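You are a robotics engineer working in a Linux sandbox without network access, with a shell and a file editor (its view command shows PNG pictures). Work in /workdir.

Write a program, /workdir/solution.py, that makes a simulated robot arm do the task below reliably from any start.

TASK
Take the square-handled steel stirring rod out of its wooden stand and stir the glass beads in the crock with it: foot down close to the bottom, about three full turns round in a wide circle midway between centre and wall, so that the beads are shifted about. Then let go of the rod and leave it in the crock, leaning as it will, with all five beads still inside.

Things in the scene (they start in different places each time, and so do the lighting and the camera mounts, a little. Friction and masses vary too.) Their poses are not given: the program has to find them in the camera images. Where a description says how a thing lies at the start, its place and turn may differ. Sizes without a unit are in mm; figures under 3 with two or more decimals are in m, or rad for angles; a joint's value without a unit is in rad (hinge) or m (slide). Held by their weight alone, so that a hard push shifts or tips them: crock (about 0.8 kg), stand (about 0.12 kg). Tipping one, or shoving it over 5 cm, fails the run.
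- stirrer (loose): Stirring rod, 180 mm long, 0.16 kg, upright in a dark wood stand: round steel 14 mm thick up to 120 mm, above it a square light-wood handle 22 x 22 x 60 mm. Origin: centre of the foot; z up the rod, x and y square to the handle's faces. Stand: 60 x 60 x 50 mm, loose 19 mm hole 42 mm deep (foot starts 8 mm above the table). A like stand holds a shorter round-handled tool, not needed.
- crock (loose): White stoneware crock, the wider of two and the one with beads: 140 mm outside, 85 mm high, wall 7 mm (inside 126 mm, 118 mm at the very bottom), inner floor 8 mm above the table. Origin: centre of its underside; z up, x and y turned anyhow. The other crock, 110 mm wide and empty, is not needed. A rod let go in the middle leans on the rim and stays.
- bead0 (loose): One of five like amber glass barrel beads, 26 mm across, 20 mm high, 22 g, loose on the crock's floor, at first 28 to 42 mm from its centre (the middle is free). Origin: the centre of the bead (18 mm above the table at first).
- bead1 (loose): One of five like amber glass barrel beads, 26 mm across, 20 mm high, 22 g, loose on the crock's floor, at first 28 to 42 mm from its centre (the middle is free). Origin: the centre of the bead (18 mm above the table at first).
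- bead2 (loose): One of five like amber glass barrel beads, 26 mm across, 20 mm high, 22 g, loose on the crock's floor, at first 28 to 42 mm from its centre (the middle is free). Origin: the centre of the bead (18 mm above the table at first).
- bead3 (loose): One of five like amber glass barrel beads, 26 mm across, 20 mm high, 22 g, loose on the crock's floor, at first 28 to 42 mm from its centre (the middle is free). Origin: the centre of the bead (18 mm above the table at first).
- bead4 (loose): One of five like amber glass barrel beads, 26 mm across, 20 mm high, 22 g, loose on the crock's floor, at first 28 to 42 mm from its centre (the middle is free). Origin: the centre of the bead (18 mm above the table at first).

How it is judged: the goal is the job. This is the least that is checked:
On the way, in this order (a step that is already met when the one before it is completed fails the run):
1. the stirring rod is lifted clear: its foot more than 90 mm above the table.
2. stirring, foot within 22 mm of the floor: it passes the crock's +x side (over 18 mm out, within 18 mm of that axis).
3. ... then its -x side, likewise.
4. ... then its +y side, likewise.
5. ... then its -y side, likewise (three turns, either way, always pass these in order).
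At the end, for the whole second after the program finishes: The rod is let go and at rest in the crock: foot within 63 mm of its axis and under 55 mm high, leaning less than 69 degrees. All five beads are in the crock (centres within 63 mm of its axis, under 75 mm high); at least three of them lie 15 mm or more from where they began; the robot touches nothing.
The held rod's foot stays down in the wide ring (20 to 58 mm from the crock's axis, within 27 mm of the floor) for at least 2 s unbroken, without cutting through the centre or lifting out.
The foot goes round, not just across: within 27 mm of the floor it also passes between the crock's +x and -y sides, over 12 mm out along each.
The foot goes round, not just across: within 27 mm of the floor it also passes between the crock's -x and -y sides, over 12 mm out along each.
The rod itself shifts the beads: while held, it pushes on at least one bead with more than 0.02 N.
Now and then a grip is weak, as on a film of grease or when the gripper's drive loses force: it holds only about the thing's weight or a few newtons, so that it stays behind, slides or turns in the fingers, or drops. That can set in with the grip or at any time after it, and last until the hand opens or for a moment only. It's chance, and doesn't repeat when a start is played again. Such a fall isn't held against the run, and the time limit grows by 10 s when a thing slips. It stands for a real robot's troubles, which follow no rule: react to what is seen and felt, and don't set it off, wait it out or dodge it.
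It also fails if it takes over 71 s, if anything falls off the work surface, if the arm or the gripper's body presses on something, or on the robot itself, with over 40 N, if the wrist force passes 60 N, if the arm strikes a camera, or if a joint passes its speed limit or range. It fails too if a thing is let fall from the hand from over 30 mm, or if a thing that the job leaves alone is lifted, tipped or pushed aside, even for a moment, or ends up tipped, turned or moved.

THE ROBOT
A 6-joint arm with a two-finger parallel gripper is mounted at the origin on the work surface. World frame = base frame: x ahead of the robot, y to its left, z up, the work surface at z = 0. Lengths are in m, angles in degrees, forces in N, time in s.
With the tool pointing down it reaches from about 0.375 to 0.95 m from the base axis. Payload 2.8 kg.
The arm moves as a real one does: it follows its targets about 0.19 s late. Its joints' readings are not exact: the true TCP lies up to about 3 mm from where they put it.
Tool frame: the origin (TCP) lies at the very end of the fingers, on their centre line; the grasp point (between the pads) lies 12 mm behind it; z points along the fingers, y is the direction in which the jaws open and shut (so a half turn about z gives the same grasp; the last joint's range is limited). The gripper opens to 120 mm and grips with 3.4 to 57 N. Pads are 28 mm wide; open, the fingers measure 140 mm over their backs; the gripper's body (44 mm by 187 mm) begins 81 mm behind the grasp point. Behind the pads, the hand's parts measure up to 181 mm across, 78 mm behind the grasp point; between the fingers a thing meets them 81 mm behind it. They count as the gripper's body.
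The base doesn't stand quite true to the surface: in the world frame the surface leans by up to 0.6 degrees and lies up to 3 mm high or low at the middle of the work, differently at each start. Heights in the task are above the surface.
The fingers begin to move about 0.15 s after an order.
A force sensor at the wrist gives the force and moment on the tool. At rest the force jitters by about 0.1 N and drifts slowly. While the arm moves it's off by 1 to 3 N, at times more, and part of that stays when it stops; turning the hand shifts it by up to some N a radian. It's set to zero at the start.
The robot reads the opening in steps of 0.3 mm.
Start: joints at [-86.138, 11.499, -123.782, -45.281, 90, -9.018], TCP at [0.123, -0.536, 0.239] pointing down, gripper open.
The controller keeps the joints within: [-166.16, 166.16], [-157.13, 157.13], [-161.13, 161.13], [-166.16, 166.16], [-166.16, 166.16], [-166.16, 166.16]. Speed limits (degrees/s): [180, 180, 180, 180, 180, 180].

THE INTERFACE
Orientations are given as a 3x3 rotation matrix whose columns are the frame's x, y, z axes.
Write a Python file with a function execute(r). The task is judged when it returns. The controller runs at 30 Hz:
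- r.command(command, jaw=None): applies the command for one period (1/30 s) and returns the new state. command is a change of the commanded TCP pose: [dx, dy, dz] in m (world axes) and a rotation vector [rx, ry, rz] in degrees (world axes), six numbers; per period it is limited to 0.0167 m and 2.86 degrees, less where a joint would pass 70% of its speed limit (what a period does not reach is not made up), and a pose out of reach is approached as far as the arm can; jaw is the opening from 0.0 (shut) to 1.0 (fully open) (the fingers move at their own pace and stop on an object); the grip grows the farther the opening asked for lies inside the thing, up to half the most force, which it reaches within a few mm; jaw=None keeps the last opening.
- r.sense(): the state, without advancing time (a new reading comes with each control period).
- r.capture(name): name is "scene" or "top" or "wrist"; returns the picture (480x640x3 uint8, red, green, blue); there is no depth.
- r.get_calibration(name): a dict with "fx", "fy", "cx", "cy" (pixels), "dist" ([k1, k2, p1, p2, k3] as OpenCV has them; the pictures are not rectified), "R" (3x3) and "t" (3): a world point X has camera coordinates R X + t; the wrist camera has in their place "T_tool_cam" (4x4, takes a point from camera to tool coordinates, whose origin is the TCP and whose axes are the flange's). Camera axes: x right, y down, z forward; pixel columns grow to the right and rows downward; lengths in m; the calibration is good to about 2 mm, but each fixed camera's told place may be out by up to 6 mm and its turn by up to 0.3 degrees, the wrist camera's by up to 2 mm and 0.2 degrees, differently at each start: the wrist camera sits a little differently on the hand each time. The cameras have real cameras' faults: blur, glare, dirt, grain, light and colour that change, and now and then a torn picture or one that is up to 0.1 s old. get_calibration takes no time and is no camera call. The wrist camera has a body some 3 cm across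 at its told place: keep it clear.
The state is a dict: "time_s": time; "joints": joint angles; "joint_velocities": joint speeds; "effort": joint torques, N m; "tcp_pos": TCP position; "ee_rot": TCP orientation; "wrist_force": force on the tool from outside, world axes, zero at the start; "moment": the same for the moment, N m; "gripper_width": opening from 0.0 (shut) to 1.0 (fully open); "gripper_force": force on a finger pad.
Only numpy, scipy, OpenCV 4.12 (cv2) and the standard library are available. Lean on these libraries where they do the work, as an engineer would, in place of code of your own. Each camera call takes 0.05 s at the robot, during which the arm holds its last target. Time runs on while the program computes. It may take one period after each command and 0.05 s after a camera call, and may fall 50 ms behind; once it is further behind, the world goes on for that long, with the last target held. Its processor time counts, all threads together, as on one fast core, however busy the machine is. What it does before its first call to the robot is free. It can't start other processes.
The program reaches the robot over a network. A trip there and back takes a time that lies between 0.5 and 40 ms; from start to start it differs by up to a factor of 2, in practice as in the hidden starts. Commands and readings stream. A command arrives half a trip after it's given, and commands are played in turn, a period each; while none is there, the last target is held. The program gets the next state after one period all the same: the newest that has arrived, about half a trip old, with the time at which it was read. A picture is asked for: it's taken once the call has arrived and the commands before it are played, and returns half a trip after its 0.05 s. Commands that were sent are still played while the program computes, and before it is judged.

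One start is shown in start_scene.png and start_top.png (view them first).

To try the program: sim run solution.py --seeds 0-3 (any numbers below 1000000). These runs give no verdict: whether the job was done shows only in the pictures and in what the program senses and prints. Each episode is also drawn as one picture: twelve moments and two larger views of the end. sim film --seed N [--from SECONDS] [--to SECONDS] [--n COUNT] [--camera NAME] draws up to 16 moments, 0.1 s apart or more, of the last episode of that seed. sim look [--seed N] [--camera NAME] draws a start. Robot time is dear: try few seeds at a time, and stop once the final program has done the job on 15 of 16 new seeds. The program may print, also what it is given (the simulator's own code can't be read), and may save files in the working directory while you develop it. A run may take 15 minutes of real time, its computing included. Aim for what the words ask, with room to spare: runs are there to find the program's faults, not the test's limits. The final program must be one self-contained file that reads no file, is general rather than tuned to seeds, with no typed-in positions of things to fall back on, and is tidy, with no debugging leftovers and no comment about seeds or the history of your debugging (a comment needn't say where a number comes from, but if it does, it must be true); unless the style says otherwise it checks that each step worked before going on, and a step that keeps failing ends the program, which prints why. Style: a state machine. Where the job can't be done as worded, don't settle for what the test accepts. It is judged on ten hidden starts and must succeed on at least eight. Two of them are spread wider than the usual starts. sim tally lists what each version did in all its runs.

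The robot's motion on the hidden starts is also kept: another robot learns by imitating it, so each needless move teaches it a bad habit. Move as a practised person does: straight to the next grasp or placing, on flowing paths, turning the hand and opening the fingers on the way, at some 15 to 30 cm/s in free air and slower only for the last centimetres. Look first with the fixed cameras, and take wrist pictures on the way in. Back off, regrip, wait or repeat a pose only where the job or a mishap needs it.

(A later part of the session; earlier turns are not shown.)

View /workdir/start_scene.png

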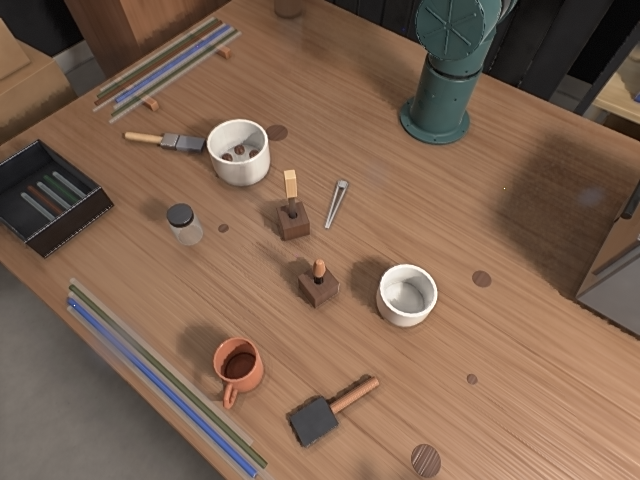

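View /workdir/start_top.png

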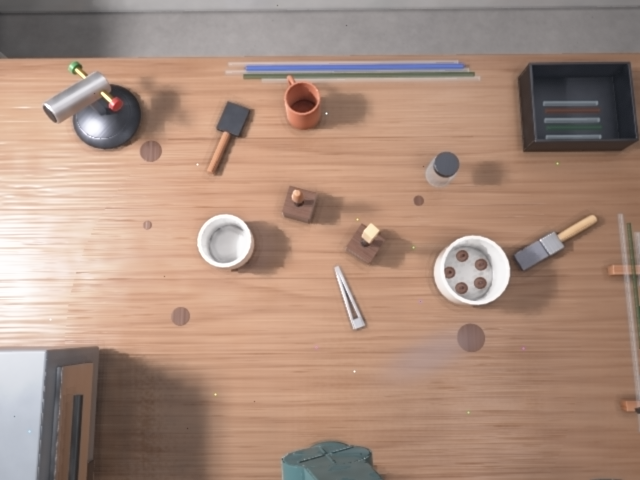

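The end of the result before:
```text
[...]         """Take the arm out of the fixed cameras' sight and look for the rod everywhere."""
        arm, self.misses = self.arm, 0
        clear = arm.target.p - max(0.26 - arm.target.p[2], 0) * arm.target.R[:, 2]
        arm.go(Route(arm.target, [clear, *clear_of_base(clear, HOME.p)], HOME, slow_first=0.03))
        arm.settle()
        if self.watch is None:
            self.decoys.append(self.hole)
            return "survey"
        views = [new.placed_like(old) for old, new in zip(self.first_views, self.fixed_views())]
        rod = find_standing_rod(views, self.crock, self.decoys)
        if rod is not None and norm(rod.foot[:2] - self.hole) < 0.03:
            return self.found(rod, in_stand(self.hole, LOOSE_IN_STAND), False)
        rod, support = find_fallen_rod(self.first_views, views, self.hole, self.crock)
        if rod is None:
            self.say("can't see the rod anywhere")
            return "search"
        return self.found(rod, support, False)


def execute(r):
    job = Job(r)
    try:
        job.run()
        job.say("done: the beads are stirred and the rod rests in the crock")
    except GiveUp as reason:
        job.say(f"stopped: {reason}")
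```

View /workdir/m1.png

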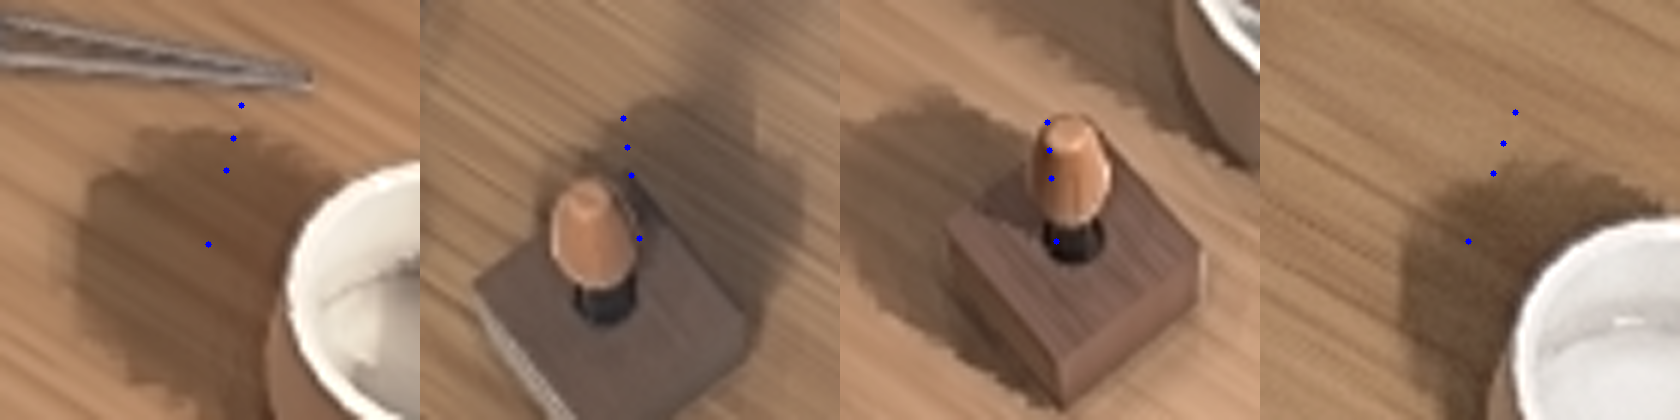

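```bash
cd /workdir && wc -l solution.py && sed -n 1,420p solution.py
```

```bash
cd /workdir && sed -n 420,780p solution.py
```

```bash
cd /workdir && sed -n 780,1200p solution.py
```

```text
1287 solution.py
"""Take the square-handled rod out of its stand, stir the beads, leave the rod in the crock.

Parts: camera views and edge models (seeing), the Arm (moving), the Job (state machine).
Lengths are in m, angles in rad, times in s.
"""
from collections import namedtuple
from copy import copy

import cv2
import numpy as np
from scipy.ndimage import median_filter
from scipy.spatial.transform import Rotation as Rot

cv2.setNumThreads(1)
rad = np.radians
norm = np.linalg.norm
UP = np.array([0., 0., 1.])

# The things.
ROD_LENGTH, SHAFT_LENGTH, SHAFT_RADIUS = 0.180, 0.120, 0.007
HANDLE_MID, HANDLE_HALF = 0.150, 0.011
FLOOR = 0.008                    # height of the crock's floor, and of the stand's hole bottom
STAND_TOP = 0.050
RIM_HEIGHT, RIM_INNER, RIM_OUTER = 0.085, 0.063, 0.070

# The robot.
PERIOD, SHOT_TIME = 1 / 30, 0.05
JAW_SPAN = 0.120
FIRM_GRIP = 14.                  # N; half of what the shut fingers usually give
GRASP_POINT = np.array([0., 0., -0.012])
Pose = namedtuple("Pose", "p R")
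HOME = Pose(np.array([0.123, -0.536, 0.239]),        # the robot's stated start pose
            Rot.from_euler("xz", [180, -77.12], degrees=True).as_matrix())

# The plan.
JAW_READY = 0.060 / JAW_SPAN
HOVER = 0.150                    # the way in turns toward the handle this far from it
VANTAGE = 0.235                  # height of the TCP for a look at a rod that was let go
CARRY_HEIGHT = 0.145             # of the foot
STIR_HEIGHT = FLOOR + 0.007      # of the foot
STIR_RADIUS, STIR_TURNS, TURN_TIME = 0.033, 3, 2.2
ANY_TURN = rad(np.arange(-150, 151, 15))
STIR_ANGLE = rad(35)             # the most that rod and fingers may be out of line for stirring
LEAN = rad(33)                   # a rod with its foot in the middle meets the rim at about 37 deg


# ------------------------------------------------------------------ camera views

class View:
    """A picture with its camera; X_camera = R X + t."""

    def __init__(self, picture, calibration, R=None, t=None):
        self.cal = calibration
        self.R = np.array(calibration["R"] if R is None else R, float)
        self.t = np.array(calibration["t"] if t is None else t, float)
        smooth = cv2.GaussianBlur(picture.astype(np.float32), (0, 0), 0.8)
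        # Differences of logarithms hardly depend on the exposure.
        self.log = cv2.log(smooth + np.float32(0.15 * smooth[::8, ::8].mean() + 1))
        self.hidden = None       # pixels that the hand's own fingers cover
        self.wood = float(np.median(self.log[::8, ::8, 0] - self.log[::8, ::8, 2]))   # most of it is bench

    def moved(self, R, t):
        """The same picture, for points given in a frame whose origin is t and whose axes are R."""
        view = copy(self)
        view.R, view.t = self.R @ R, self.R @ t + self.t
        return view

    def placed_like(self, other):
        """This picture with the corrected place of an earlier view from the same fixed camera."""
        return self.moved(np.eye(3), self.R.T @ (other.t - self.t))

    @property
    def eye(self):
        return -self.R.T @ self.t

    def project(self, points):
        c = self.cal
        X = (points.reshape(-1, 3) @ self.R.T + self.t).astype(np.float32)
        z = np.maximum(X[:, 2], 1e-3)
        x, y = X[:, 0] / z, X[:, 1] / z
        k1, k2, p1, p2, k3 = map(float, c["dist"])
        q = np.minimum(x * x + y * y, 1.2)
        k = 1 + q * (k1 + q * (k2 + q * k3))
        u = c["fx"] * (x * k + 2 * p1 * x * y + p2 * (q + 2 * x * x)) + c["cx"]
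        v = c["fy"] * (y * k + p1 * (q + 2 * y * y) + 2 * p2 * x * y) + c["cy"]
        return np.stack([u, v], -1).astype(np.float32).reshape(*points.shape[:-1], 2)

    def sample(self, pixels):
        flat = pixels.reshape(len(pixels), -1, 2)
        values = cv2.remap(self.log, flat, None, cv2.INTER_LINEAR, borderMode=cv2.BORDER_REPLICATE)
        return values.reshape(*pixels.shape[:-1], 3)

    def colour(self, points):
        return self.sample(self.project(points))

    def edges(self, starts, ends, reach, count=4):
        """Colour step (0 to 1) across each segment, `reach` pixels to either side, and its length."""
        a, b = self.project(starts), self.project(ends)
        along = b - a
        length = np.hypot(along[..., 0], along[..., 1])
        side = along[..., ::-1] * np.float32([reach, -reach]) / (length[..., None] + 1e-3)
        step = 0
        for share in np.linspace(0.15, 0.85, count, dtype=np.float32):
            step = step + self.sample(a + share * along + side) - self.sample(a + share * along - side)
        step = norm(step, axis=-1) / count
        if self.hidden is not None:
            step[cv2.remap(self.hidden, a + along / 2, None, cv2.INTER_NEAREST, borderValue=1) > 0] = 0.04
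        return step / (step + 0.25), length

    def hide_fingers(self, opening):
        """For a wrist view in the tool frame."""
        self.hidden = np.zeros(self.log.shape[:2], np.uint8)
        self.hidden[430:] = 1
        for side in (-1, 1):
            box = [[x, side * (opening / 2 + y), z] for x in (-0.017, 0.019) for y in (-0.004, 0.016)
                   for z in (0.003, -0.08)]
            cv2.fillConvexPoly(self.hidden, cv2.convexHull(self.project(np.array(box)).astype(np.int32)), 1)


def optimise(score, x, spread, reach=(5, 1.5), count=200, rounds=7):
    """Cross-entropy search for the best of score(candidates, reach), from coarse edges to fine."""
    rng = np.random.default_rng(0)
    x, cov = np.array(x, float), np.diag(np.square(spread))
    for pixels in np.geomspace(*reach, rounds):
        X = rng.multivariate_normal(x, cov, count, method="cholesky")
        X[0] = x
        best = X[np.argsort(-score(X, pixels))[:count // 10]]
        x = best[:5].mean(0)
        cov = 0.8 * (best - x).T @ (best - x) / len(best) + 0.1 * cov
    return x, float(score(x[None], reach[1])[0])


# ------------------------------------------------------------------ edge models

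def handle_edges():
    """Middle, half vector and the two faces' normals of each edge of the handle, in the rod's frame."""
    half = np.diag([HANDLE_HALF, HANDLE_HALF, ROD_LENGTH - HANDLE_MID]) - 0.0005 * np.eye(3)   # rounded edges
    axes = np.eye(3)
    rows = [(HANDLE_MID * UP + a * half[k - 1] + b * half[k - 2], half[k], a * axes[k - 1], b * axes[k - 2])
            for k in range(3) for a in (-1, 1) for b in (-1, 1)]
    return map(np.array, zip(*rows))


EDGE_MID, EDGE_HALF, EDGE_FACE_A, EDGE_FACE_B = handle_edges()
CROSS_EDGES = EDGE_HALF[:, 1] != 0          # those that run from one finger to the other


def facing(view, foot, axes, which=slice(None)):
    """For each pose and edge of the handle, whether each of the edge's two faces looks at the camera."""
    ray = np.einsum("nji,nj->ni", axes, view.eye - foot)[:, None] - EDGE_MID[which]
    return (ray * EDGE_FACE_A[which]).sum(-1) > 0, (ray * EDGE_FACE_B[which]).sum(-1) > 0


def handle_score(view, foot, axes, reach):
    """How well the handle's visible edges show, for each of many rod poses."""
    mid, half = EDGE_MID, EDGE_HALF
    a, b = facing(view, foot, axes)
    turn = axes.transpose(0, 2, 1)
    step, length = view.edges(foot[:, None] + (mid - half) @ turn, foot[:, None] + (mid + half) @ turn, reach)
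    weight = ((a ^ b) + 0.5 * (a & b)) * np.sqrt(length)
    # The mean of square roots prefers a pose with all its edges to one with a few strong ones.
    return ((weight * np.sqrt(step)).sum(1) / (weight.sum(1) + 1e-6)) ** 2


def shaft_score(view, foot, axes, reach):
    """The same for the two sides of the shaft and the end of the foot."""
    axis = axes[:, :, 2]
    side = np.cross(axis, view.eye - foot)
    side *= SHAFT_RADIUS / (norm(side, axis=1, keepdims=True) + 1e-9)
    knots = foot[:, None] + np.linspace(0, SHAFT_LENGTH - 0.015, 4)[:, None] * axis[:, None]
    left, right = knots + side[:, None], knots - side[:, None]
    tip = np.cross(side, axis)[:, None] * -0.8
    starts = np.concatenate([left[:, :-1], right[:, :-1], (left[:, :1] * .8 + right[:, :1] * .2) + tip], 1)
    ends = np.concatenate([left[:, 1:], right[:, 1:], (left[:, :1] * .2 + right[:, :1] * .8) + tip], 1)
    return view.edges(starts, ends, reach, 3)[0].mean(1)


def rim_score(view, centres, reach):
    angle = np.linspace(0, 2 * np.pi, 36, endpoint=False)
    out = np.c_[np.cos(angle), np.sin(angle), 0 * angle]
    along = 0.004 * np.cross(UP, out)
    total = 0
    for radius, weight in ((RIM_OUTER, 2 / 3), (RIM_INNER, 1 / 3)):
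        points = centres[:, None] + radius * out
        total = total + weight * view.edges(points - along, points + along, reach, 2)[0].mean(1)
    return total


# ------------------------------------------------------------------ finding things

Rod = namedtuple("Rod", "foot axes")

# How a resting rod's pose may differ from a guess: shift of the handle in x and y, height of the
# foot, turn about the vertical, more lean, lean to the side, roll about its own axis.
STANDING = np.array([0.005, 0.005, 0, 0, 0, 0, rad(20)])
LOOSE_IN_STAND = np.array([0.004, 0.004, 0, 0, rad(2), rad(2), rad(20)])
LYING = np.array([0.005, 0.005, 0, rad(4), 0, 0, 0])
LEANING = np.array([0.004, 0.004, 0.002, rad(4), rad(3), 0, rad(15)])
Support = namedtuple("Support", "place freedom misfit")

RIM_SEEN, ROD_SEEN = 0.3, 0.3    # least edge scores of things that count as seen

CELL = 0.004
GRID = np.stack(np.meshgrid(np.arange(0.15, 0.95, CELL), np.arange(-0.6, 0.6, CELL), indexing="ij"), -1)


def at_height(xy, z):
    xy = np.asarray(xy)
    return np.concatenate([xy, np.broadcast_to(z, xy.shape[:-1])[..., None]], -1)


def rod_axes(heading, lean, roll):
    return Rot.from_euler("ZYZ", np.stack(np.broadcast_arrays(heading, lean, roll), -1)).as_matrix()


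def around(plan, radius, count):
    """The values of a plan of the table at `count` points on a circle round each cell."""
    shifts = [[[1, 0, radius / CELL * np.cos(a)], [0, 1, radius / CELL * np.sin(a)]]
              for a in np.linspace(0, 2 * np.pi, count, endpoint=False)]
    return np.array([cv2.warpAffine(plan, np.array(m), plan.shape[1::-1], borderMode=cv2.BORDER_REPLICATE)
                     for m in shifts])


def crock_map(view):
    """High where a white ring of the wide crock's size stands at rim height."""
    blue = view.colour(at_height(GRID, RIM_HEIGHT))[..., 2].copy()
    step = np.sort(around(blue, 0.066, 16) - around(blue, 0.078, 16), 0)
    return np.clip(step[:12], -0.2, 0.5).mean(0)


def rod_map(view, slanting):
    """High where something small and light stands at handle height above a dark, not red, block.

    In a slanting view a crock may be behind the handle, so there white counts as dark.
    """
    high = view.colour(at_height(GRID, 0.175))
    table = cv2.resize(median_filter(high[::6, ::6], size=(7, 7, 1)), high.shape[1::-1])
    white = np.maximum(0.6 * view.wood - (high[..., 0] - high[..., 2]), 0)
    green = cv2.blur(high[..., 1] - 4 * white * slanting, (3, 3))
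    light = np.minimum(green - np.sort(around(green, 0.026, 8), 0)[5], green - table[..., 1] + 0.05)
    low = cv2.blur(view.colour(at_height(GRID, 0.040)) - table, (3, 3))
    dark = np.sort(around(-low[..., 0], 0.020, 8), 0)[2]
    red = np.maximum(around(low[..., 0] - low[..., 1], 0.020, 8).mean(0), 0)
    return np.sqrt(np.clip(light, 0, 0.4) * np.clip(dark - 2 * red, 0, 0.5))


def agreed_peaks(maps, allowed, count):
    """Places where the cameras' maps are high together, allowing for their calibration errors."""
    disc = cv2.getStructuringElement(cv2.MORPH_ELLIPSE, (5, 5))
    maps = [m * allowed / max((m * allowed).max(), 0.1) for m in maps]
    total = sum(0.7 * cv2.dilate(m, disc) + 0.3 * m for m in maps) / len(maps)
    peaks = []
    for _ in range(count):
        cell = np.unravel_index(total.argmax(), total.shape)
        peaks.append((GRID[cell], total[cell]))
        total[norm(GRID - GRID[cell], axis=-1) < 0.04] = 0
    return peaks


def in_reach(xy):
    return np.abs(norm(xy, axis=-1) - 0.62) < 0.28


def fit_crock(view, centre, spread=0.006, rounds=6):
    """The crock's axis in one view. The rim's height is left free: it takes up a late picture's error."""
    x, score = optimise(lambda X, reach: rim_score(view, X, reach), [*centre, RIM_HEIGHT],
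                        [spread, spread, 0.004], (6, 1.5), 70, rounds)
    return x[:2], score


def find_crock(views):
    """The wide crock's axis, or None, and the views shifted so that they agree about it."""
    centre, strength = agreed_peaks([crock_map(v) for v in views], in_reach(GRID), 1)[0]
    if strength < 0.4:
        return None, views
    fits = [optimise(lambda X, reach: rim_score(v, at_height(X, RIM_HEIGHT), reach), centre,
                     [0.004, 0.004], (2, 1.2), 60, 4)[0] for v in views]
    centre = np.mean(fits, 0)
    return centre, [v.moved(np.eye(3), at_height(fit - centre, 0.)) for v, fit in zip(views, fits)]


def find_standing_rod(views, crock, decoys):
    """The rod upright in its stand, or None. `decoys` are places where a close look showed no rod."""
    def score(X, reach):
        axes = rod_axes(0, 0, X[:, 2])
        apart = X[:, 3:]
        in_top, in_scene = at_height(X[:, :2] + apart, FLOOR), at_height(X[:, :2] - apart, FLOOR)
        return (handle_score(top, in_top, axes, reach)
                + handle_score(scene, in_scene, axes, reach) * (0.4 + 0.6 * wood_share(scene, in_scene, axes))
                ) / 2 - 0.05 * (norm(apart, axis=1) / 0.005) ** 2

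    top, scene = views
    allowed = in_reach(GRID) & (norm(GRID - crock, axis=-1) > RIM_OUTER + 0.015)
    found = []
    for xy, strength in agreed_peaks([rod_map(top, False), rod_map(scene, True)], allowed, 4):
        x, fit = optimise(score, [*xy, 0, 0, 0], [0.004, 0.004, 0.6, 0.001, 0.001], (2, 1.2), 200, 5)
        doubted = any(norm(xy - decoy) < 0.02 for decoy in decoys)
        found.append((fit * strength * (0.6 if doubted else 1), x))
    merit, x = max(found, key=lambda f: f[0])
    if merit < 0.15:
        return None
    fits = [optimise(score, [*x[:2], turn, *x[3:]], [0.002, 0.002, 0.12, 0.0012, 0.0012], (1.5, 1.2), 150, 5)
            for turn in x[2] + np.arange(4) * np.pi / 8]
    x = max(fits, key=lambda fit: fit[1])[0]
    return Rod(at_height(x[:2], FLOOR), rod_axes(0, 0, x[2]))


def in_stand(hole, freedom):
    def misfit(foot, axes):
        return 0.03 * (norm(foot[:, :2] - hole, axis=1) / 0.010) ** 2 + 0.4 * norm(axes[:, :2, 2], axis=1)
    return Support("stand", freedom, misfit)


def in_crock(centre):
    def misfit(foot, axes):
        """The foot is inside, and the rod either stands upright or touches the rim."""
        axis = axes[:, :, 2]
        rise = np.maximum(axis[:, 2], 0.2)
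        at_rim = foot[:, :2] + ((RIM_HEIGHT - foot[:, 2]) / rise)[:, None] * axis[:, :2]
        gap = norm(at_rim - centre, axis=1) + SHAFT_RADIUS / rise - RIM_INNER
        on_handle = (RIM_HEIGHT - foot[:, 2]) / rise > SHAFT_LENGTH - 0.025
        gap -= np.clip(gap, -0.008 / rise * on_handle, 0)
        outside = np.maximum(norm(foot[:, :2] - centre, axis=1) - (RIM_INNER - SHAFT_RADIUS), 0)
        return 0.03 * (np.minimum(np.abs(gap) / 0.006, norm(axis[:, :2], axis=1) / 0.04) ** 2
                       + (outside / 0.004) ** 2 + (np.abs(foot[:, 2] - FLOOR - 0.004) / 0.015))
    return Support("crock", LEANING, misfit)


def on_table(freedom):
    def misfit(foot, axes):
        return 10 * np.maximum(0.005 - foot[:, 2], 0)
    return Support("table", freedom, misfit)


def varied(rod, X):
    """Poses near `rod`, for rows of changes in the order of STANDING and its like."""
    heading = np.arctan2(rod.axes[1, 2], rod.axes[0, 2])
    ahead = np.array([np.cos(heading), np.sin(heading), 0])
    turn = Rot.from_rotvec(X[:, 3:4] * UP + X[:, 4:5] * np.cross(UP, ahead) + X[:, 5:6] * ahead)
    axes = turn.as_matrix() @ rod.axes @ Rot.from_euler("z", X[:, 6]).as_matrix()
    foot = rod.foot + X[:, :3]
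    foot[:, :2] += HANDLE_MID * (rod.axes[:2, 2] - axes[:, :2, 2])
    return foot, axes


def rod_score(view, foot, axes, reach):
    """The shaft counts the more, the more it is seen from the side."""
    sight = view.eye - foot
    share = 0.35 * norm(np.cross(axes[:, :, 2], sight), axis=1) / norm(sight, axis=1)
    return (1 - share) * handle_score(view, foot, axes, reach) + share * shaft_score(view, foot, axes, reach)


def wood_share(view, foot, axes):
    """How much of the handle's place is wood-coloured, and not white like the crock or black like the fingers."""
    inside = np.array([[x, y, z] for z in (0.128, 0.15, 0.174) for x, y in ((-.006, -.006), (-.006, .006),
                                                                            (.006, -.006), (.006, .006))])
    colour = view.colour(foot[:, None] + inside @ axes.transpose(0, 2, 1))
    return np.clip(((colour[..., 0] - colour[..., 2]) / view.wood - 0.25) / 0.3, 0, 1).mean(1)


def rod_evidence(views):
    """A score for rod poses from several views; `reach` is for a wrist view and shrinks with distance."""
    def evidence(foot, axes, reach):
        total = 0
        for view in views:
            pixels = max(1.2, reach * min(1., 0.35 / norm(view.eye - foot[0])))
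            total = total + np.sqrt(rod_score(view, foot, axes, pixels) * (0.5 + 0.5 * wood_share(view, foot, axes)))
        return (total / len(views)) ** 2
    return evidence


def agreeing_on_crock(views, centre):
    """Those fixed views in which the crock's rim shows, shifted so that they see it at `centre`."""
    kept = []
    for view in views:
        x, merit = optimise(lambda X, reach: rim_score(view, at_height(X, RIM_HEIGHT), reach), centre,
                            [0.005, 0.005], (2.5, 1.2), 80, 5)
        if merit > RIM_SEEN:
            kept.append(view.moved(np.eye(3), at_height(x - centre, 0.)))
    return kept


def fit_rod(evidence, rod, support, reach=(5, 1.5)):
    """Refine a guess; evidence(foot, axes, reach) scores poses."""
    def score(X, pixels):
        foot, axes = varied(rod, X * support.freedom)
        return evidence(foot, axes, pixels) - support.misfit(foot, axes) - 0.002 * (X * X).sum(1)

    x, merit = optimise(score, np.zeros(7), np.ones(7), reach)
    x *= support.freedom
    x[6] = (x[6] + np.pi / 4) % (np.pi / 2) - np.pi / 4
    foot, axes = varied(rod, x[None])
    return Rod(foot[0], axes[0]), merit


def best_rod(evidence, foot, axes, support, reach=(6, 1.5), tries=10):
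    """Refine the most promising, mutually distinct ones of many guesses, and return the best."""
    merit = evidence(foot, axes, 1.3 * reach[0]) - support.misfit(foot, axes)
    handle = foot + HANDLE_MID * axes[:, :, 2]
    fits = []
    for _ in range(tries):
        i = merit.argmax()
        fits.append(fit_rod(evidence, Rod(foot[i], axes[i]), support, reach))
        merit[(norm(handle - handle[i], axis=1) < 0.008) & (norm(foot - foot[i], axis=1) < 0.03)] = -9
    fits.sort(key=lambda fit: -fit[1])
    fits += [fit_rod(evidence, rod, support, (0.6 * reach[0], reach[1])) for rod, _ in fits[:3]]
    return max(fits, key=lambda fit: fit[1])


def guesses_in_stand(hole, count=1200):
    u = np.random.default_rng(0).random((3, count))
    axes = rod_axes(2 * np.pi * u[0], rad(7.5) * np.sqrt(u[1]), 2 * np.pi * u[2])
    return np.tile(at_height(hole, FLOOR), (count, 1)), axes


def guesses_in_crock(centre, count=12000):
    u = np.random.default_rng(0).random((4, count))
    place = 0.052 * np.sqrt(u[0]) * np.exp(2j * np.pi * u[1])
    run = np.exp(2j * np.pi * u[2])
    run = run * np.interp(np.abs(0.05 * run - place), [0, 0.05, 0.08, 0.1], [0.056, 0.054, 0.048, 0.044]) - place
```

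```text
    run = run * np.interp(np.abs(0.05 * run - place), [0, 0.05, 0.08, 0.1], [0.056, 0.054, 0.048, 0.044]) - place
    lean = np.arctan2(np.abs(run), RIM_HEIGHT - FLOOR - 0.004) * (np.arange(count) % 8 > 0)
    foot = at_height(centre + np.c_[place.real, place.imag], FLOOR + 0.004)
    return foot, rod_axes(np.angle(run), lean, np.pi / 2 * u[3])


def guesses_near(rod, freedom, count=3000):
    return varied(rod, 3 * freedom * np.random.default_rng(0).standard_normal((count, 7)))


def find_fallen_rod(before, after, hole, crock):
    """Look for the rod anywhere, from what has changed in the fixed cameras' pictures."""
    changes = []
    for old, new in zip(before, after):
        change = copy(new)
        change.log = new.log - old.log
        change.log -= cv2.blur(change.log, (81, 81))
        changes.append(change)

    def changed(points):
        amounts = [np.minimum(norm(c.colour(points), axis=-1), 0.35) for c in changes]
        return np.sqrt(amounts[0] * amounts[1])

    def evidence(foot, axes, reach):
        return np.mean([np.sqrt(rod_score(c, foot, axes, reach) * rod_score(v, foot, axes, reach))
                        for c, v in zip(changes, after)], 0)

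    def guesses(heights, foot_heights, roll):
        rng = np.random.default_rng(0)
        cells = np.concatenate([at_height(GRID, z) for z in heights])
        weight = (changed(cells) * in_reach(cells[..., :2]) * (norm(cells[..., :2] - hole, axis=-1) > 0.012))
        weight = weight.ravel().astype(float) ** 6 + 1e-30
        handle = cells.reshape(-1, 3)[rng.choice(weight.size, 20000, p=weight / weight.sum())]
        rise = (handle[:, 2] - rng.choice(foot_heights, len(handle))) / HANDLE_MID
        axes = rod_axes(rng.uniform(0, 2 * np.pi, len(handle)), np.arccos(np.clip(rise, -1, 1)),
                        rng.uniform(0, roll, len(handle)))
        foot = handle - HANDLE_MID * axes[:, :, 2]
        line = foot[:, None] + np.linspace(0.005, 0.175, 12)[:, None] * axes[:, None, :, 2]
        keep = np.argsort(-changed(line).mean(1))[:2500]
        return foot[keep], axes[keep]

    options = [(on_table(LYING), guesses([HANDLE_HALF], [SHAFT_RADIUS], 0), 0.),
               (in_crock(crock), guesses_in_crock(crock), 0.),
               (on_table(LEANING), guesses(np.arange(0.012, 0.16, 0.016), [0.007, 0.007, 0.03, 0.06],
                                           np.pi / 2), 0.04)]
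    found = []
    for support, (foot, axes), handicap in options:
        rod, merit = best_rod(evidence, foot, axes, support, (2, 1.2), 5)
        found.append((merit - handicap, rod, support))
    merit, rod, support = max(found, key=lambda f: f[0])
    return (rod, support) if merit > 0.2 else (None, None)


def held(grips):
    """Rod poses in the tool frame from rows of (foot to grasp point, offset, angle to the fingers)."""
    length, offset, angle = np.atleast_2d(grips).T
    axes = Rot.from_euler("y", np.pi - angle).as_matrix()
    return GRASP_POINT - length[:, None] * axes[:, :, 2] - offset[:, None] * axes[:, :, 0], axes


class GripWatch:
    """Measures how the handle has slid and turned in the fingers, from views in the tool frame."""
    SLIDES, TURNS = np.meshgrid(np.arange(0, 0.04, 0.002), rad(np.arange(-36, 37, 1.5)))

    def __init__(self, view, grip):
        def score(X, reach):
            return self.score(view, X, reach) - 0.01 * (((X - grip) / [0.004, 0.003, rad(3)]) ** 2).sum(1)

        self.now = optimise(score, grip, [0.003, 0.002, rad(2)], (4, 1.5), 200, 6)[0]

    @staticmethod
    def score(view, grips, reach):
        """High only if all visible edges from finger to finger show, each along most of its length.

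        A shadow, a bead or the rim then can't stand in for one of them.
        """
        foot, axes = held(grips)
        mid, half = EDGE_MID[CROSS_EDGES], EDGE_HALF[CROSS_EDGES]
        a, b = facing(view, foot, axes, CROSS_EDGES)
        knots = [foot[:, None] + (mid + share * half) @ axes.transpose(0, 2, 1) for share in (-.9, -.3, .3, .9)]
        thirds = np.sort([view.edges(p, q, reach, 2)[0] for p, q in zip(knots, knots[1:])], 0)
        weight = (a ^ b) + 0.6 * (a & b)
        return np.exp((weight * np.log(thirds[:2].mean(0) + 0.03)).sum(1) / weight.sum(1))

    def change(self, view, possible):
        """The move since `now`: none, unless another move that is `possible` fits clearly better."""
        def staying(X, reach):
            return self.score(view, X, reach) - (np.abs(X - self.now) > [0.0015, 1, rad(1.5)]).any(1)

        def moving(X, reach):
            """Big turns need good evidence, to which the shaft adds."""
            moves = X - self.now
            return (self.score(view, X, reach) * (0.75 + 0.5 * shaft_score(view, *held(X), reach)) * possible(moves)
                    * np.exp(-np.abs(moves[:, 2]) / rad(70) - (moves[:, 1] / 0.008) ** 2))

        _, still = optimise(staying, self.now, [0.001, 1e-6, rad(1)], (2, 1.5), 60, 3)
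        if still > 0.5:
            return np.zeros(3)
        X = self.now + np.c_[self.SLIDES.ravel(), np.zeros(self.SLIDES.size), self.TURNS.ravel()]
        x, _ = optimise(moving, X[moving(X, 3.5).argmax()], [0.002, 0.001, rad(2)], (3, 1.5), 80, 4)
        x[0] = max(x[0], self.now[0] - 0.002)        # gravity doesn't push the rod up
        return x - self.now if self.score(view, x[None], 1.5)[0] > 1.25 * still else np.zeros(3)


class BeadWatch:
    """Notes where the beads lay at first, and which of those places are later seen empty."""
    TOP = FLOOR + 0.018
    STEPS = np.arange(-0.056, 0.057, 0.002)
    PLAN = np.stack(np.meshgrid(STEPS, STEPS, indexing="ij"), -1)

    def __init__(self, view, crock, foot):
        amber, _ = self.amber(view, crock, foot)
        amber *= np.abs(norm(self.PLAN, axis=-1) - 0.035) < 0.010
        self.level = 0.3 * amber.max()
        self.places, self.emptied = [], set()
        while len(self.places) < 5 and amber.max() > self.level:
            self.places.append(self.PLAN[np.unravel_index(amber.argmax(), amber.shape)])
            amber[norm(self.PLAN - self.places[-1], axis=-1) < 0.026] = 0

    def amber(self, view, crock, foot):
        """A plan of how amber the floor looks, and of where neither wall, rod nor fingers hide it."""
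        points = at_height(self.PLAN + crock, self.TOP)
        ray = view.eye - points
        at_rim = points + ray * ((RIM_HEIGHT - self.TOP) / ray[..., 2:])
        beside, below = np.moveaxis(view.project(points) - view.project(foot[None]), -1, 0)
        seen = ((norm(at_rim[..., :2] - crock, axis=-1) < RIM_INNER) & (norm(self.PLAN, axis=-1) < 0.056)
                & ((below < -10) | (np.abs(beside) > np.where(below < 42, 13, below))))
        colour = view.colour(points)
        amber = colour[..., 0] - colour[..., 1]
        amber = (amber - np.percentile(amber[seen], 30) if seen.any() else amber) * seen
        share = cv2.blur(seen.astype(np.float32), (9, 9))
        return cv2.blur(amber, (9, 9)) / np.maximum(share, 0.5), share

    def update(self, view, crock, foot):
        amber, share = self.amber(view, crock, foot)
        for i, place in enumerate(self.places):
            cell = norm(self.PLAN - place, axis=-1) < 0.001
            if share[cell] > 0.8 and amber[cell] < self.level:
                self.emptied.add(i)

    @property
    def shifted(self):
        """Three places were seen empty, or all but one where glare hid some beads at first."""
        return len(self.emptied) >= min(3, len(self.places) - 1)


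# ------------------------------------------------------------------ the arm

class Blocked(Exception):
    """The hand or the rod has run into something."""


class Dropped(Exception):
    """The fingers have shut on nothing."""


class GiveUp(Exception):
    """The job can't go on."""


def ease(u):
    u = np.clip(u, 0, 1)
    return u * u * (3 - 2 * u)


def rotation(vector):
    return Rot.from_rotvec(vector).as_matrix()


def turn_between(R_from, R_to):
    return Rot.from_matrix(R_to @ R_from.T).as_rotvec()


def swing(a, b):
    """The shortest rotation vector that takes direction a to direction b."""
    axis = np.cross(a, b)
    return axis * np.arctan2(norm(axis), a @ b) / (norm(axis) + 1e-12)


def hand_axes(tilt_x, tilt_y, yaw):
    return rotation([tilt_x, tilt_y, 0]) @ rotation(yaw * UP) @ np.diag([1., -1., -1.])


def hand_angles(pose):
    """Inverse of hand_axes. The yaw is counted so that blending two never winds up the last joint."""
    tilt = swing(-UP, pose.R[:, 2])
    x = rotation(-tilt) @ pose.R[:, 0]
    bearing = np.arctan2(pose.p[1], pose.p[0])
    return np.array([*tilt[:2], bearing + np.angle((x[0] + 1j * x[1]) * np.exp(-1j * bearing))])


def joints(pose):
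    """Joint angles (elbow up) and the fourth joint's height, or None out of reach.

    The link lengths were fitted to the robot's own joint and TCP readings.
    """
    shoulder, upper, fore, wrist, side, tool = 0.330, 0.419, 0.369, 0.200, 0.0862, 0.240
    centre = pose.p - tool * pose.R[:, 2]
    out = np.sqrt(max(centre[0] ** 2 + centre[1] ** 2 - side ** 2, 1e-6))
    q1 = np.arctan2(centre[1], centre[0]) - np.arctan2(side, out)
    M = rotation(-q1 * UP) @ pose.R @ np.array([[0, 0, 1], [-1, 0, 0], [0, -1, 0]])
    pitch, q5, q6 = np.arctan2(M[2, 1], -M[0, 1]), np.arccos(np.clip(M[1, 1], -1, 1)), -np.arctan2(M[1, 2], M[1, 0])
    x, z = out - wrist * np.sin(pitch), centre[2] - wrist * np.cos(pitch) - shoulder
    bend = (x * x + z * z - upper ** 2 - fore ** 2) / (2 * upper * fore)
    if abs(bend) >= 1:
        return None
    q3 = -np.arccos(bend)
    q2 = np.arctan2(x, z) + np.arctan2(fore * np.sin(q3), upper + fore * bend)
    return np.array([q1, q2, q3, pitch - q2 + q3, q5, q6]), z + shoulder


def strain(pose):
    """0 for a comfortable pose of the arm, about 1 near a limit, and large beyond."""
    solution = joints(pose)
    if solution is None:
        return 100.
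    q, height = np.degrees(solution[0]), solution[1]
    excess = [(-q[2] - 146) / 10, (q[2] + 50) / 25, (abs(q[3]) - 130) / 25, (abs(q[4] - 90) - 50) / 20,
              (abs(q[5]) - 100) / 45, (0.22 - height) / 0.06]
    return float(np.sum(np.maximum(excess, 0) ** 3))


class Route:
    """A timed path through corners that are rounded off, with a straight start and a straight run in."""
    CRUISE, CLOSE, ACCEL, BRAKE, SPIN = 0.27, 0.13, 0.8, 0.4, rad(60)

    def __init__(self, start, corners, goal, slow_first=0., slow_last=0., rounding=0.055):
        knots = [start.p]
        for point in [*corners, goal.p]:
            if norm(point - knots[-1]) > 1e-4:
                knots.append(point)
        u = np.linspace(0, 1, 30)[:, None]
        points = [knots[0][None]]
        for i in range(1, len(knots) - 1):
            legs = knots[i - 1] - knots[i], knots[i + 1] - knots[i]
            gentle = legs[0] @ legs[1] < -0.7 * norm(legs[0]) * norm(legs[1])
            a, b = (knots[i] + leg * min(0.5, (1. if gentle else rounding) / norm(leg)) for leg in legs)
            points.append((1 - u) ** 2 * a + 2 * u * (1 - u) * knots[i] + u * u * b)
        points = np.vstack([*points, goal.p + 1e-6])
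        s = np.r_[0, np.cumsum(norm(np.diff(points, axis=0), axis=1) + 1e-9)]
        self.length = s[-1]
        self.s = np.linspace(0, self.length, max(20, int(self.length / 0.002)))
        self.points = np.column_stack([np.interp(self.s, s, c) for c in points.T])

        self.angles = hand_angles(start), hand_angles(goal)
        self.turning = min(slow_first, 0.3 * self.length), self.length - min(slow_last, 0.4 * self.length)
        turn, ds = norm(self.angles[1] - self.angles[0]), self.s[1]
        bend = norm(np.gradient(np.gradient(self.points, ds, axis=0), ds, axis=0), axis=1)
        spin = turn * np.gradient(self.turned(self.s), ds)
        speed = np.minimum(np.sqrt(self.ACCEL / (bend + 1e-6)), self.SPIN / (spin + 1e-6))
        close = (self.s < slow_first) | (self.s > self.length - slow_last)
        speed = np.minimum(speed, np.where(close, self.CLOSE, self.CRUISE))
        speed[[0, -1]] = 0
        for i in range(1, len(speed)):
            speed[i] = min(speed[i], np.sqrt(speed[i - 1] ** 2 + 2 * self.ACCEL * ds))
        for i in range(len(speed) - 2, -1, -1):
            speed[i] = min(speed[i], np.sqrt(speed[i + 1] ** 2 + 2 * self.BRAKE * ds))
        self.times = np.r_[0, np.cumsum(2 * ds / (speed[1:] + speed[:-1]))]
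        self.duration = self.times[-1]

    def turned(self, s):
        return ease((s - self.turning[0]) / (self.turning[1] - self.turning[0]))

    def time_at(self, s):
        """When the path has gone s; negative values count back from its end."""
        return np.interp(s if s >= 0 else self.length + s, self.s, self.times)

    def __call__(self, t):
        s = np.interp(t, self.times, self.s)
        angles = self.angles[0] + self.turned(s) * (self.angles[1] - self.angles[0])
        return Pose(np.array([np.interp(s, self.s, c) for c in self.points.T]), hand_axes(*angles))


def clear_of_base(a, b):
    """A corner that bends the way from a to b outward, if it would pass too near the base."""
    line = np.linspace(a, b, 21)
    nearest = line[norm(line[:, :2], axis=1).argmin()]
    radius = norm(nearest[:2])
    if radius > min(0.43, norm(a[:2]) - 0.01, norm(b[:2]) - 0.01):
        return []
    return [at_height(nearest[:2] * (0.43 + 0.6 * (0.43 - radius)) / radius, nearest[2])]


class Arm:
    """Plays paths one period at a time, takes wrist pictures on the way, and feels for trouble."""
    FORCE_LIMIT = 14.

    def __init__(self, robot):
        self.robot = robot
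        self.camera = robot.get_calibration("wrist")
        self.state = robot.sense()
        self.target = HOME
        self.jaw, self.holding, self.weak_time = 1., False, 0.
        self.upward = 0.         # the upward force on the hand, smoothed
        self.follow(lambda t: self.target)

    @property
    def pose(self):
        return Pose(np.array(self.state["tcp_pos"]), np.array(self.state["ee_rot"]))

    @property
    def opening(self):
        return self.state["gripper_width"] * JAW_SPAN

    @property
    def weak(self):
        return self.weak_time > 0.2

    def send(self, pose):
        move, turn = pose.p - self.target.p, turn_between(self.target.R, pose.R)
        share = min(1, 0.0165 / (norm(move) + 1e-9), rad(2.8) / (norm(turn) + 1e-9))
        self.target = Pose(self.target.p + share * move, rotation(share * turn) @ self.target.R)
        self.state = self.robot.command([*(share * move), *np.degrees(share * turn)], self.jaw)
        if self.holding:
            self.weak_time = self.weak_time + PERIOD if self.state["gripper_force"] < FIRM_GRIP else 0.
            if self.opening < 2 * HANDLE_HALF - 0.004:
                raise Dropped

    def follow(self, path):
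        self.path, self.clock, self.owed = path, 0., 0.
        self.offset, self.wanted = np.zeros(6), np.zeros(6)

    def aim(self, planned, corrected):
        """Bend the running path, so that where it would have been at `planned` it is at `corrected`."""
        self.wanted = np.r_[corrected.p - planned.p, turn_between(planned.R, corrected.R)]

    def step(self, dt, until=np.inf):
        self.clock = min(self.clock + dt, until)
        self.offset += 0.25 * (self.wanted - self.offset)
        pose = self.path(self.clock)
        self.send(Pose(pose.p + self.offset[:3], rotation(self.offset[3:]) @ pose.R))
        force = np.array(self.state["wrist_force"])
        self.upward += 0.15 * (force[2] - self.upward)
        if norm(force) > self.FORCE_LIMIT:
            self.give_way(force)
            raise Blocked

    def run(self, until):
        """Play the path up to a time on it. The pause of a picture is made up for, half before, half after."""
        while self.clock < until:
            self.step(PERIOD + self.owed)
            self.owed = 0.

    def finish(self, duration):
        self.run(duration)
        while norm(self.wanted - self.offset) > 0.001:
            self.step(PERIOD)

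    def go(self, route):
        self.follow(route)
        self.finish(route.duration)

    def give_way(self, force):
        """Stop, and yield along the force until it is gone."""
        stop = self.pose
        for tick in range(20):
            if tick > 3 and norm(self.state["wrist_force"]) < 5:
                break
            self.send(Pose(stop.p + (0.002 + 0.0005 * tick) * force / norm(force), stop.R))

    def wait(self, seconds, until=lambda: False):
```

```text
    def wait(self, seconds, until=lambda: False):
        for _ in range(round(seconds / PERIOD)):
            if until():
                break
            self.send(self.target)

    def settle(self):
        """Let the arm come to rest, and take over its pose if commands were cut short on the way."""
        self.wait(1., lambda: np.abs(self.state["joint_velocities"]).max() < 2)
        if norm(self.pose.p - self.target.p) > 0.008:
            self.target = self.pose

    def look(self):
        """A wrist picture as a view in the tool frame, as one in the world frame, and the hand's pose."""
        before = self.pose
        since = self.state["time_s"]
        picture = self.robot.capture("wrist")
        self.state = self.robot.sense()
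        share = np.clip(1 - SHOT_TIME / max(self.state["time_s"] - since, 1e-3), 0, 1)
        pose = Pose(before.p + share * (self.pose.p - before.p),
                    rotation(share * turn_between(before.R, self.pose.R)) @ before.R)
        T = np.linalg.inv(self.camera["T_tool_cam"])
        view = View(picture, self.camera, T[:3, :3], T[:3, 3])
        if not self.holding:
            view.hide_fingers(self.opening)
        return view, view.moved(pose.R.T, -pose.R.T @ pose.p), pose

    def look_at(self, time):
        """Play the path up to `time` and take a picture in passing."""
        self.run(time - PERIOD - SHOT_TIME / 2)
        self.step(PERIOD + SHOT_TIME / 2)
        self.owed = SHOT_TIME / 2
        return self.look()


# ------------------------------------------------------------------ hand and rod

FINGER_POINTS = np.array([[x, y, z] for x in (-0.014, 0.014) for y in (-0.04, -0.012, 0.012, 0.04)
                          for z in (0, -0.02, -0.05)])
BODY_POINTS = np.array([[x, y, -0.09] for x in (-0.022, 0.022) for y in (-0.094, 0, 0.094)]
                       + [[0.097, 0, -0.147]])


def hand_for(rod, grip):
    """The hand's pose that puts a rod, held as `grip`, at a given pose."""
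    foot, axes = (a[0] for a in held(grip))
    R = rod.axes @ axes.T
    return Pose(rod.foot - R @ foot, R)


def rod_in(pose, grip):
    foot, axes = (a[0] for a in held(grip))
    return Rod(pose.p + pose.R @ foot, pose.R @ axes)


def upright(rod, foot, turn=0.):
    return Rod(foot, rotation(turn * UP) @ rotation(swing(rod.axes[:, 2], UP)) @ rod.axes)


def leaned(rod, angle):
    """Tilted about its foot, between the pads' planes."""
    return Rod(rod.foot, rotation(angle * rod.axes[:, 1]) @ rod.axes)


def rolled(rod, quarters):
    return Rod(rod.foot, rod.axes @ rotation(quarters * np.pi / 2 * UP))


def tipping_cost(pose):
    """An upright hand is best; next best is its back tipped ahead, away from the arm's own links."""
    return 1 + pose.R[2, 2] + 1.1 * pose.R[0, 2]


def choose_grasp(rod, crock, last_joint):
    """The handle's face (in quarter turns) and the grip that are free and easiest, or None."""
    best, least = None, 20.
    middle = at_height(crock, STIR_HEIGHT)
    standing = rod.axes[2, 2] > np.cos(rad(9))
    for quarters in range(4):
        for angle in [0.] if standing else rad(np.arange(-105, 106, 15)):
            for length, back in ((0, 0), (0.012, 0), (0, 0.008), (0.012, 0.008), (0.02, 0.012)):
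                grip = np.array([HANDLE_MID + length + back * np.cos(angle), back * np.sin(angle), angle])
                pose = hand_for(rolled(rod, quarters), grip)
                fingers, body = pose.p + FINGER_POINTS @ pose.R.T, pose.p + BODY_POINTS @ pose.R.T
                on_crock = (norm(fingers[:, :2] - crock, axis=1) < RIM_OUTER + 0.004) & (
                    fingers[:, 2] < RIM_HEIGHT + 0.004)
                if fingers[:, 2].min() < 0.005 or on_crock.any() or body[:, 2].min() < RIM_HEIGHT + 0.005:
                    continue
                load = strain(pose) + strain(Pose(pose.p - 0.1 * pose.R[:, 2], pose.R))
                if load < least:
                    cost = (load + 2 * abs(angle) + 40 * (length + back) + 1.5 * (1 + pose.R[2, 2])
                            + 0.4 * abs(joints(pose)[0][5] - last_joint))
                    if abs(angle) < STIR_ANGLE:
                        cost += min(strain(hand_for(upright(rolled(rod, quarters), middle), grip)), 3)
                    else:
                        cost += 1
                    if cost < least:
                        best, least = (quarters, grip), cost
                break
    return best


def choose_lean(rod, grip, turns, regrip):
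    """The turn about the vertical and the way to lean an upright rod that suit the arm best.

    With `regrip`, the leaning rod must also be easy to take again with the fingers in line.
    """
    def cost(option):
        turn, angle = option
        standing = upright(rod, rod.foot, turn)
        leaning = leaned(standing, angle)
        pose = hand_for(leaning, grip)
        total = strain(pose) + tipping_cost(pose) + 0.45 * abs(turn)
        if abs(grip[2]) < STIR_ANGLE:
            total += strain(hand_for(standing, grip))
        if regrip:
            total += min(strain(hand_for(rolled(leaning, q), [0.2, 0, 0])) for q in (0, 2))
        return total

    return min(((turn, angle) for turn in turns for angle in (LEAN, -LEAN)), key=cost)


# ------------------------------------------------------------------ the job

class Job:
    """Each state is a method that does one step, checks it, and returns the next state's name."""
    MAX_VISITS = {"survey": 3, "search": 3}

    def __init__(self, robot):
        self.robot, self.arm = robot, Arm(robot)
        self.first_views = self.crock = self.hole = None
        self.rod = self.support = None            # the rod at rest
        self.decoys, self.misses = [], 0          # where it was sought in vain; grasps missed in a row
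        self.seen_close = False                   # its pose comes from the wrist camera
        self.grip = self.watch = None             # the rod in the hand
        self.slip, self.slips = np.zeros(3), 0    # how far and how often it has moved there
        self.trusted = False                      # the grip is fit to stir with
        self.foot_height = STIR_HEIGHT
        self.beads = None
        self.turns_done, self.stirred = 0., False

    def run(self):
        state, visits = "survey", {}
        while state != "done":
            visits[state] = visits.get(state, 0) + 1
            if visits[state] > self.MAX_VISITS.get(state, 7):
                raise GiveUp(f"step '{state}' keeps failing")
            self.say(state)
            try:
                state = getattr(self, state)()
            except Dropped:
                self.say("the rod has left the fingers")
                state = "let_go"
            except Blocked:
                self.say("ran into something")
                state = "unblock"

    def say(self, text):
        print(f"{self.arm.state['time_s']:5.1f} s  {text}")

    def fixed_view(self, name):
        return View(self.robot.capture(name), self.robot.get_calibration(name))

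    def fixed_views(self):
        return [self.fixed_view("top"), self.fixed_view("scene")]

    def middle(self):
        """Where the foot belongs in the middle of the crock."""
        return at_height(self.crock, self.foot_height)

    def raise_foot(self):
        """The foot was felt to touch the floor: keep it a little higher."""
        self.foot_height = min(self.foot_height + 0.003, STIR_HEIGHT + 0.012)

    def held_rod(self):
        return rod_in(self.arm.target, self.grip)

    def place_of(self, foot):
        """Where a rod stays if it is let go with its foot there. From higher up it may end anywhere."""
        if norm(foot[:2] - self.crock) < RIM_INNER + 0.01 and foot[2] < RIM_HEIGHT - 0.02:
            return "crock"
        return "stand" if norm(foot[:2] - self.hole) < 0.015 and foot[2] < STAND_TOP + 0.05 else "table"

    def note_beads(self, view, centre, pose):
        foot = rod_in(pose, self.grip).foot
        if self.beads is not None:
            self.beads.update(view, centre, foot)
        elif abs(self.grip[2]) < STIR_ANGLE:
            self.beads = BeadWatch(view, centre, foot)

    def has_slipped(self, view):
        """Check the grip in a tool-frame view and update it; a second picture must confirm a change."""
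        def moved(change):
            return abs(change[0]) > 0.005 or abs(change[2]) > rad(4.5)

        def possible(changes):
            """The foot can't be below the floor, nor through the wall of the stand or crock it is in."""
            p, R = self.arm.pose
            believed, feet = rod_in(self.arm.pose, self.grip).foot, p + held(self.grip + changes)[0] @ R.T
            place = self.place_of(believed)
            if place == "stand" and believed[2] < STAND_TOP:
                return norm(feet[:, :2] - self.hole, axis=1) < 0.015
            if place == "crock":
                return (norm(feet[:, :2] - self.crock, axis=1) < RIM_INNER) & (feet[:, 2] > FLOOR - 0.006)
            return True

        if not moved(self.watch.change(view, possible)):
            return False
        change = self.watch.change(self.arm.look()[0], possible)
        if not moved(change):
            return False
        self.say(f"the rod has slid {1000 * change[0]:.0f} mm and turned {np.degrees(change[2]):.0f} deg")
        self.watch.now += change
        self.grip, self.slip, self.slips = self.grip + change, self.slip + change, self.slips + 1
        # A wedged bead can turn the rod a little in a sound grip; more than that calls for a new one.
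        if self.slip[0] > 0.008 or abs(self.slip[2]) > rad(12) or self.slips > 2:
            self.trusted = False
        return True

    # The states.

    def survey(self):
        """Find the crock and the rod with the fixed cameras."""
        self.crock, self.first_views = find_crock(self.fixed_views())
        self.rod = None if self.crock is None else find_standing_rod(self.first_views, self.crock, self.decoys)
        if self.rod is None:
            self.say("can't make out the crock and the rod")
            return "survey"
        self.hole = self.rod.foot[:2]
        self.support, self.seen_close = in_stand(self.hole, STANDING), False
        return "reach"

    def reach(self):
        """Bring the open fingers round the handle, correcting the aim with wrist pictures on the way in."""
        arm = self.arm
        choice = choose_grasp(self.rod, self.crock, rad(arm.state["joints"][5]))
        if choice is None:
            raise GiveUp("the rod lies where the hand can't take it")
        self.rod, self.grip = rolled(self.rod, choice[0]), choice[1]
        start, goal = arm.target, hand_for(self.rod, self.grip)
        arm.jaw = JAW_READY
        if self.seen_close:
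            hover = goal.p - 0.075 * goal.R[:, 2]
            arm.go(Route(start, [hover], goal, slow_last=0.05))
            return "close"
        hover = goal.p - HOVER * goal.R[:, 2]
        route = Route(start, [*clear_of_base(start.p, hover), hover], goal, slow_last=0.09)
        arm.follow(route)
        fits = []
        for left in (0.085, 0.055):
            view = arm.look_at(route.time_at(-left))[1]
            rod, merit = fit_rod(rod_evidence([view]), self.rod, self.support)
            if merit > 0.8 * ROD_SEEN:
                fits.append(rod)
                axes = Rot.from_matrix([fit.axes for fit in fits]).mean().as_matrix()
                self.rod = Rod(np.mean([fit.foot for fit in fits], 0), axes)
                arm.aim(goal, hand_for(self.rod, self.grip))
        if not fits:
            self.say("the handle isn't where it was expected")
            return "inspect"
        if self.support.freedom is STANDING:
            # The fixed cameras are out by about as much at the crock as they were at the rod.
            error = at_height(self.rod.foot[:2] - self.hole, 0.)
            self.hole, self.crock = self.hole + error[:2], self.crock + error[:2]
            self.first_views = [view.moved(np.eye(3), -error) for view in self.first_views]
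        arm.finish(route.duration)
        return "close"

    def close(self):
        """Shut the fingers, and check by their opening and force that they hold the handle."""
        arm = self.arm
        arm.jaw = 0.
        arm.wait(1.2, lambda: arm.opening < 0.012 or arm.opening < 0.035 and arm.state["gripper_force"] > FIRM_GRIP)
        arm.wait(2 * PERIOD)
        if not 0.018 < arm.opening < 0.034:
            self.say("the fingers missed the handle")
            self.misses += 1
            return "let_go"
        if arm.state["gripper_force"] < FIRM_GRIP:
            self.say("the grip is weak")
            arm.jaw = JAW_READY
            arm.wait(1., lambda: arm.opening > 0.05)
            return "close"
        arm.holding, arm.weak_time, self.foot_height, self.misses = True, 0., STIR_HEIGHT, 0
        self.trusted, self.slip, self.slips = abs(self.grip[2]) < STIR_ANGLE, np.zeros(3), 0
        self.watch = GripWatch(arm.look()[0], self.grip)
        return "raise_upright" if self.support.place == "crock" else "lift"

    def plan_carry(self):
        """Start the path up, over and down into the middle of the crock."""
        arm, rod = self.arm, self.held_rod()
        crosswise = abs(self.grip[2]) > STIR_ANGLE
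        turn, angle = choose_lean(upright(rod, self.middle()), self.grip, ANY_TURN, crosswise)
        self.landing = leaned(upright(rod, self.middle(), turn), 0.9 * angle * crosswise)
        goal = hand_for(self.landing, self.grip)
        above = goal.p + (CARRY_HEIGHT - STIR_HEIGHT) * UP
        out = rod.axes[:, 2] if self.support.place == "stand" else UP
        clear = arm.target.p + out * max(CARRY_HEIGHT + self.grip[0] + GRASP_POINT[2] - arm.target.p[2], 0)
        self.route = Route(arm.target, [clear, *clear_of_base(clear, above), above], goal,
                           slow_first=0.045, slow_last=0.09)
        arm.follow(self.route)

    def lift(self):
        """Draw the rod out, and check that it comes along while it can still be put back."""
        self.plan_carry()
        slipped = self.has_slipped(self.arm.look_at(self.route.time_at(0.04))[0])
        return "put_back" if slipped or self.arm.weak else "carry"

    def put_back(self):
        """Lower a badly held rod the way it came, less what it has slid."""
        start = self.arm.target
        way = self.route(0).p - start.p
        share = np.clip((self.held_rod().foot[2] - self.rod.foot[2] - 0.003) / norm(way), 0, 1)
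        self.arm.go(Route(start, [], Pose(start.p + share * way, start.R), slow_last=0.1))
        self.arm.holding = False
        return "let_go"

    def carry(self):
        """Go on to the crock and down into it, centring on its rim as the wrist camera sees it."""
        arm, route = self.arm, self.route
        planned, centres = route(route.duration), []
        for left in (0.085, 0.055):
            in_hand, view, pose = arm.look_at(route.time_at(-left))
            centre, merit = fit_crock(view, self.crock)
            if merit > RIM_SEEN:
                centres.append(centre)
                self.crock = np.mean(centres, 0)
                self.note_beads(view, centre, pose)
            self.has_slipped(in_hand)
            arm.aim(planned, hand_for(Rod(self.middle(), self.landing.axes), self.grip))
        if not centres:
            self.say("the wrist camera doesn't see the rim: going by the fixed cameras")
        arm.finish(route.duration)
        return "stir" if self.trusted and not (self.stirred or arm.weak) else "set_down"

    def pivot(self, goal, hop=0.):
        """Move the held rod to a pose nearby, turning it about its foot; `hop` first frees the foot."""
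        start, grip = self.held_rod(), self.grip
        turn = turn_between(start.axes, goal.axes)
        lead = 0.2 if hop else 0.
        duration = 0.25 + max(norm(turn) / rad(42), norm(goal.foot - start.foot) / 0.08)

        def path(t):
            u = ease((t - lead) / duration)
            foot = start.foot + u * (goal.foot - start.foot) + hop * ease(t / 0.3) * (1 - u ** 3) * UP
            return hand_for(Rod(foot, rotation(u * turn) @ start.axes), grip)

        self.arm.follow(path)
        self.arm.finish(lead + duration)

    def raise_upright(self):
        """Stand a rod whose foot is on the crock's floor upright in the middle."""
        if self.stirred or not self.trusted:
            return "set_down"
        self.pivot(upright(self.held_rod(), self.middle()), hop=0.005)
        in_hand, view, pose = self.arm.look()
        if self.beads is None:
            self.note_beads(view, fit_crock(view, self.crock)[0], pose)
        return "raise_upright" if self.has_slipped(in_hand) else "stir"

    def stir(self):
        """Spiral out, go round clockwise, spiral in; watch the grip, the crock and the beads meanwhile."""
        arm, ramp = self.arm, 0.3
        rod, middle, first = self.held_rod(), self.arm.target, self.turns_done
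        last, wider_from = max(STIR_TURNS, first + 1.5), np.inf

        def path(t):
            turns = first - ramp + t / TURN_TIME
            radius = STIR_RADIUS + 0.006 * ease((turns - wider_from) / ramp)
            radius *= ease((turns - first) / ramp + 1) * ease((last - turns) / ramp + 1)
            spoke = np.array([np.cos(2 * np.pi * turns), -np.sin(2 * np.pi * turns), 0])
            return Pose(middle.p + radius * spoke, middle.R)

        arm.follow(path)
        centres, turns = [self.crock] * 2, first
        while turns < last - 0.05:
            turns = min(turns + 0.37, last - 0.04)
            in_hand, view, pose = arm.look_at((turns - first + ramp) * TURN_TIME)
            if self.has_slipped(in_hand):
                last += 0.5
            if not self.trusted or arm.weak:
                return "set_down"
            self.turns_done = turns - 0.1
            centre, merit = fit_crock(view, self.crock, 0.004, 4)
            if merit > RIM_SEEN:
                centres.append(centre)
                self.crock = np.median(centres[-3:], 0)
                self.note_beads(view, centre, pose)
            # A wedged bead shifts the crock a little; following every such shift would push it along.
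            drift = at_height(self.crock - rod.foot[:2], 0.)
            drift *= max(0, 1 - 0.006 / (norm(drift) + 1e-9))
            if arm.upward > 4:
                self.raise_foot()
            drift[2] = self.foot_height - rod.foot[2]
            arm.aim(middle, hand_for(Rod(rod.foot + drift, rod.axes), self.grip))
            if turns > last - 0.05 and turns < wider_from and not (self.beads and self.beads.shifted):
                self.say("too few beads seen to shift: one more, wider turn")
                last, wider_from = last + 1, turns
        arm.run((last - first + 2 * ramp) * TURN_TIME)
        self.say(f"{len(self.beads.emptied) if self.beads else 0} beads were seen to leave their places")
        self.stirred = True
        return "set_down"

    def set_down(self):
        """With the foot in the middle, lean the rod until it almost lies on the rim."""
        rod = upright(self.held_rod(), self.middle())
        turn, angle = choose_lean(rod, self.grip, [0.] if self.stirred else ANY_TURN, not self.stirred)
        self.pivot(leaned(upright(rod, rod.foot, turn), angle), hop=0. if self.stirred else 0.004)
        return "let_go"

    def unblock(self):
        """After a bump: keep the foot a little higher if it met the crock's floor, else come in afresh."""
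        arm = self.arm
        if not arm.holding:
            low = arm.target.p[2] < 0.015 and norm(arm.target.p - hand_for(self.rod, self.grip).p) < 0.012
            return "close" if low else "let_go"
        foot = self.held_rod().foot
        place = self.place_of(foot)
        if place == "stand" and foot[2] < FLOOR + 0.02:
            return "let_go"
        if place == "crock" and foot[2] < FLOOR + 0.018:
```

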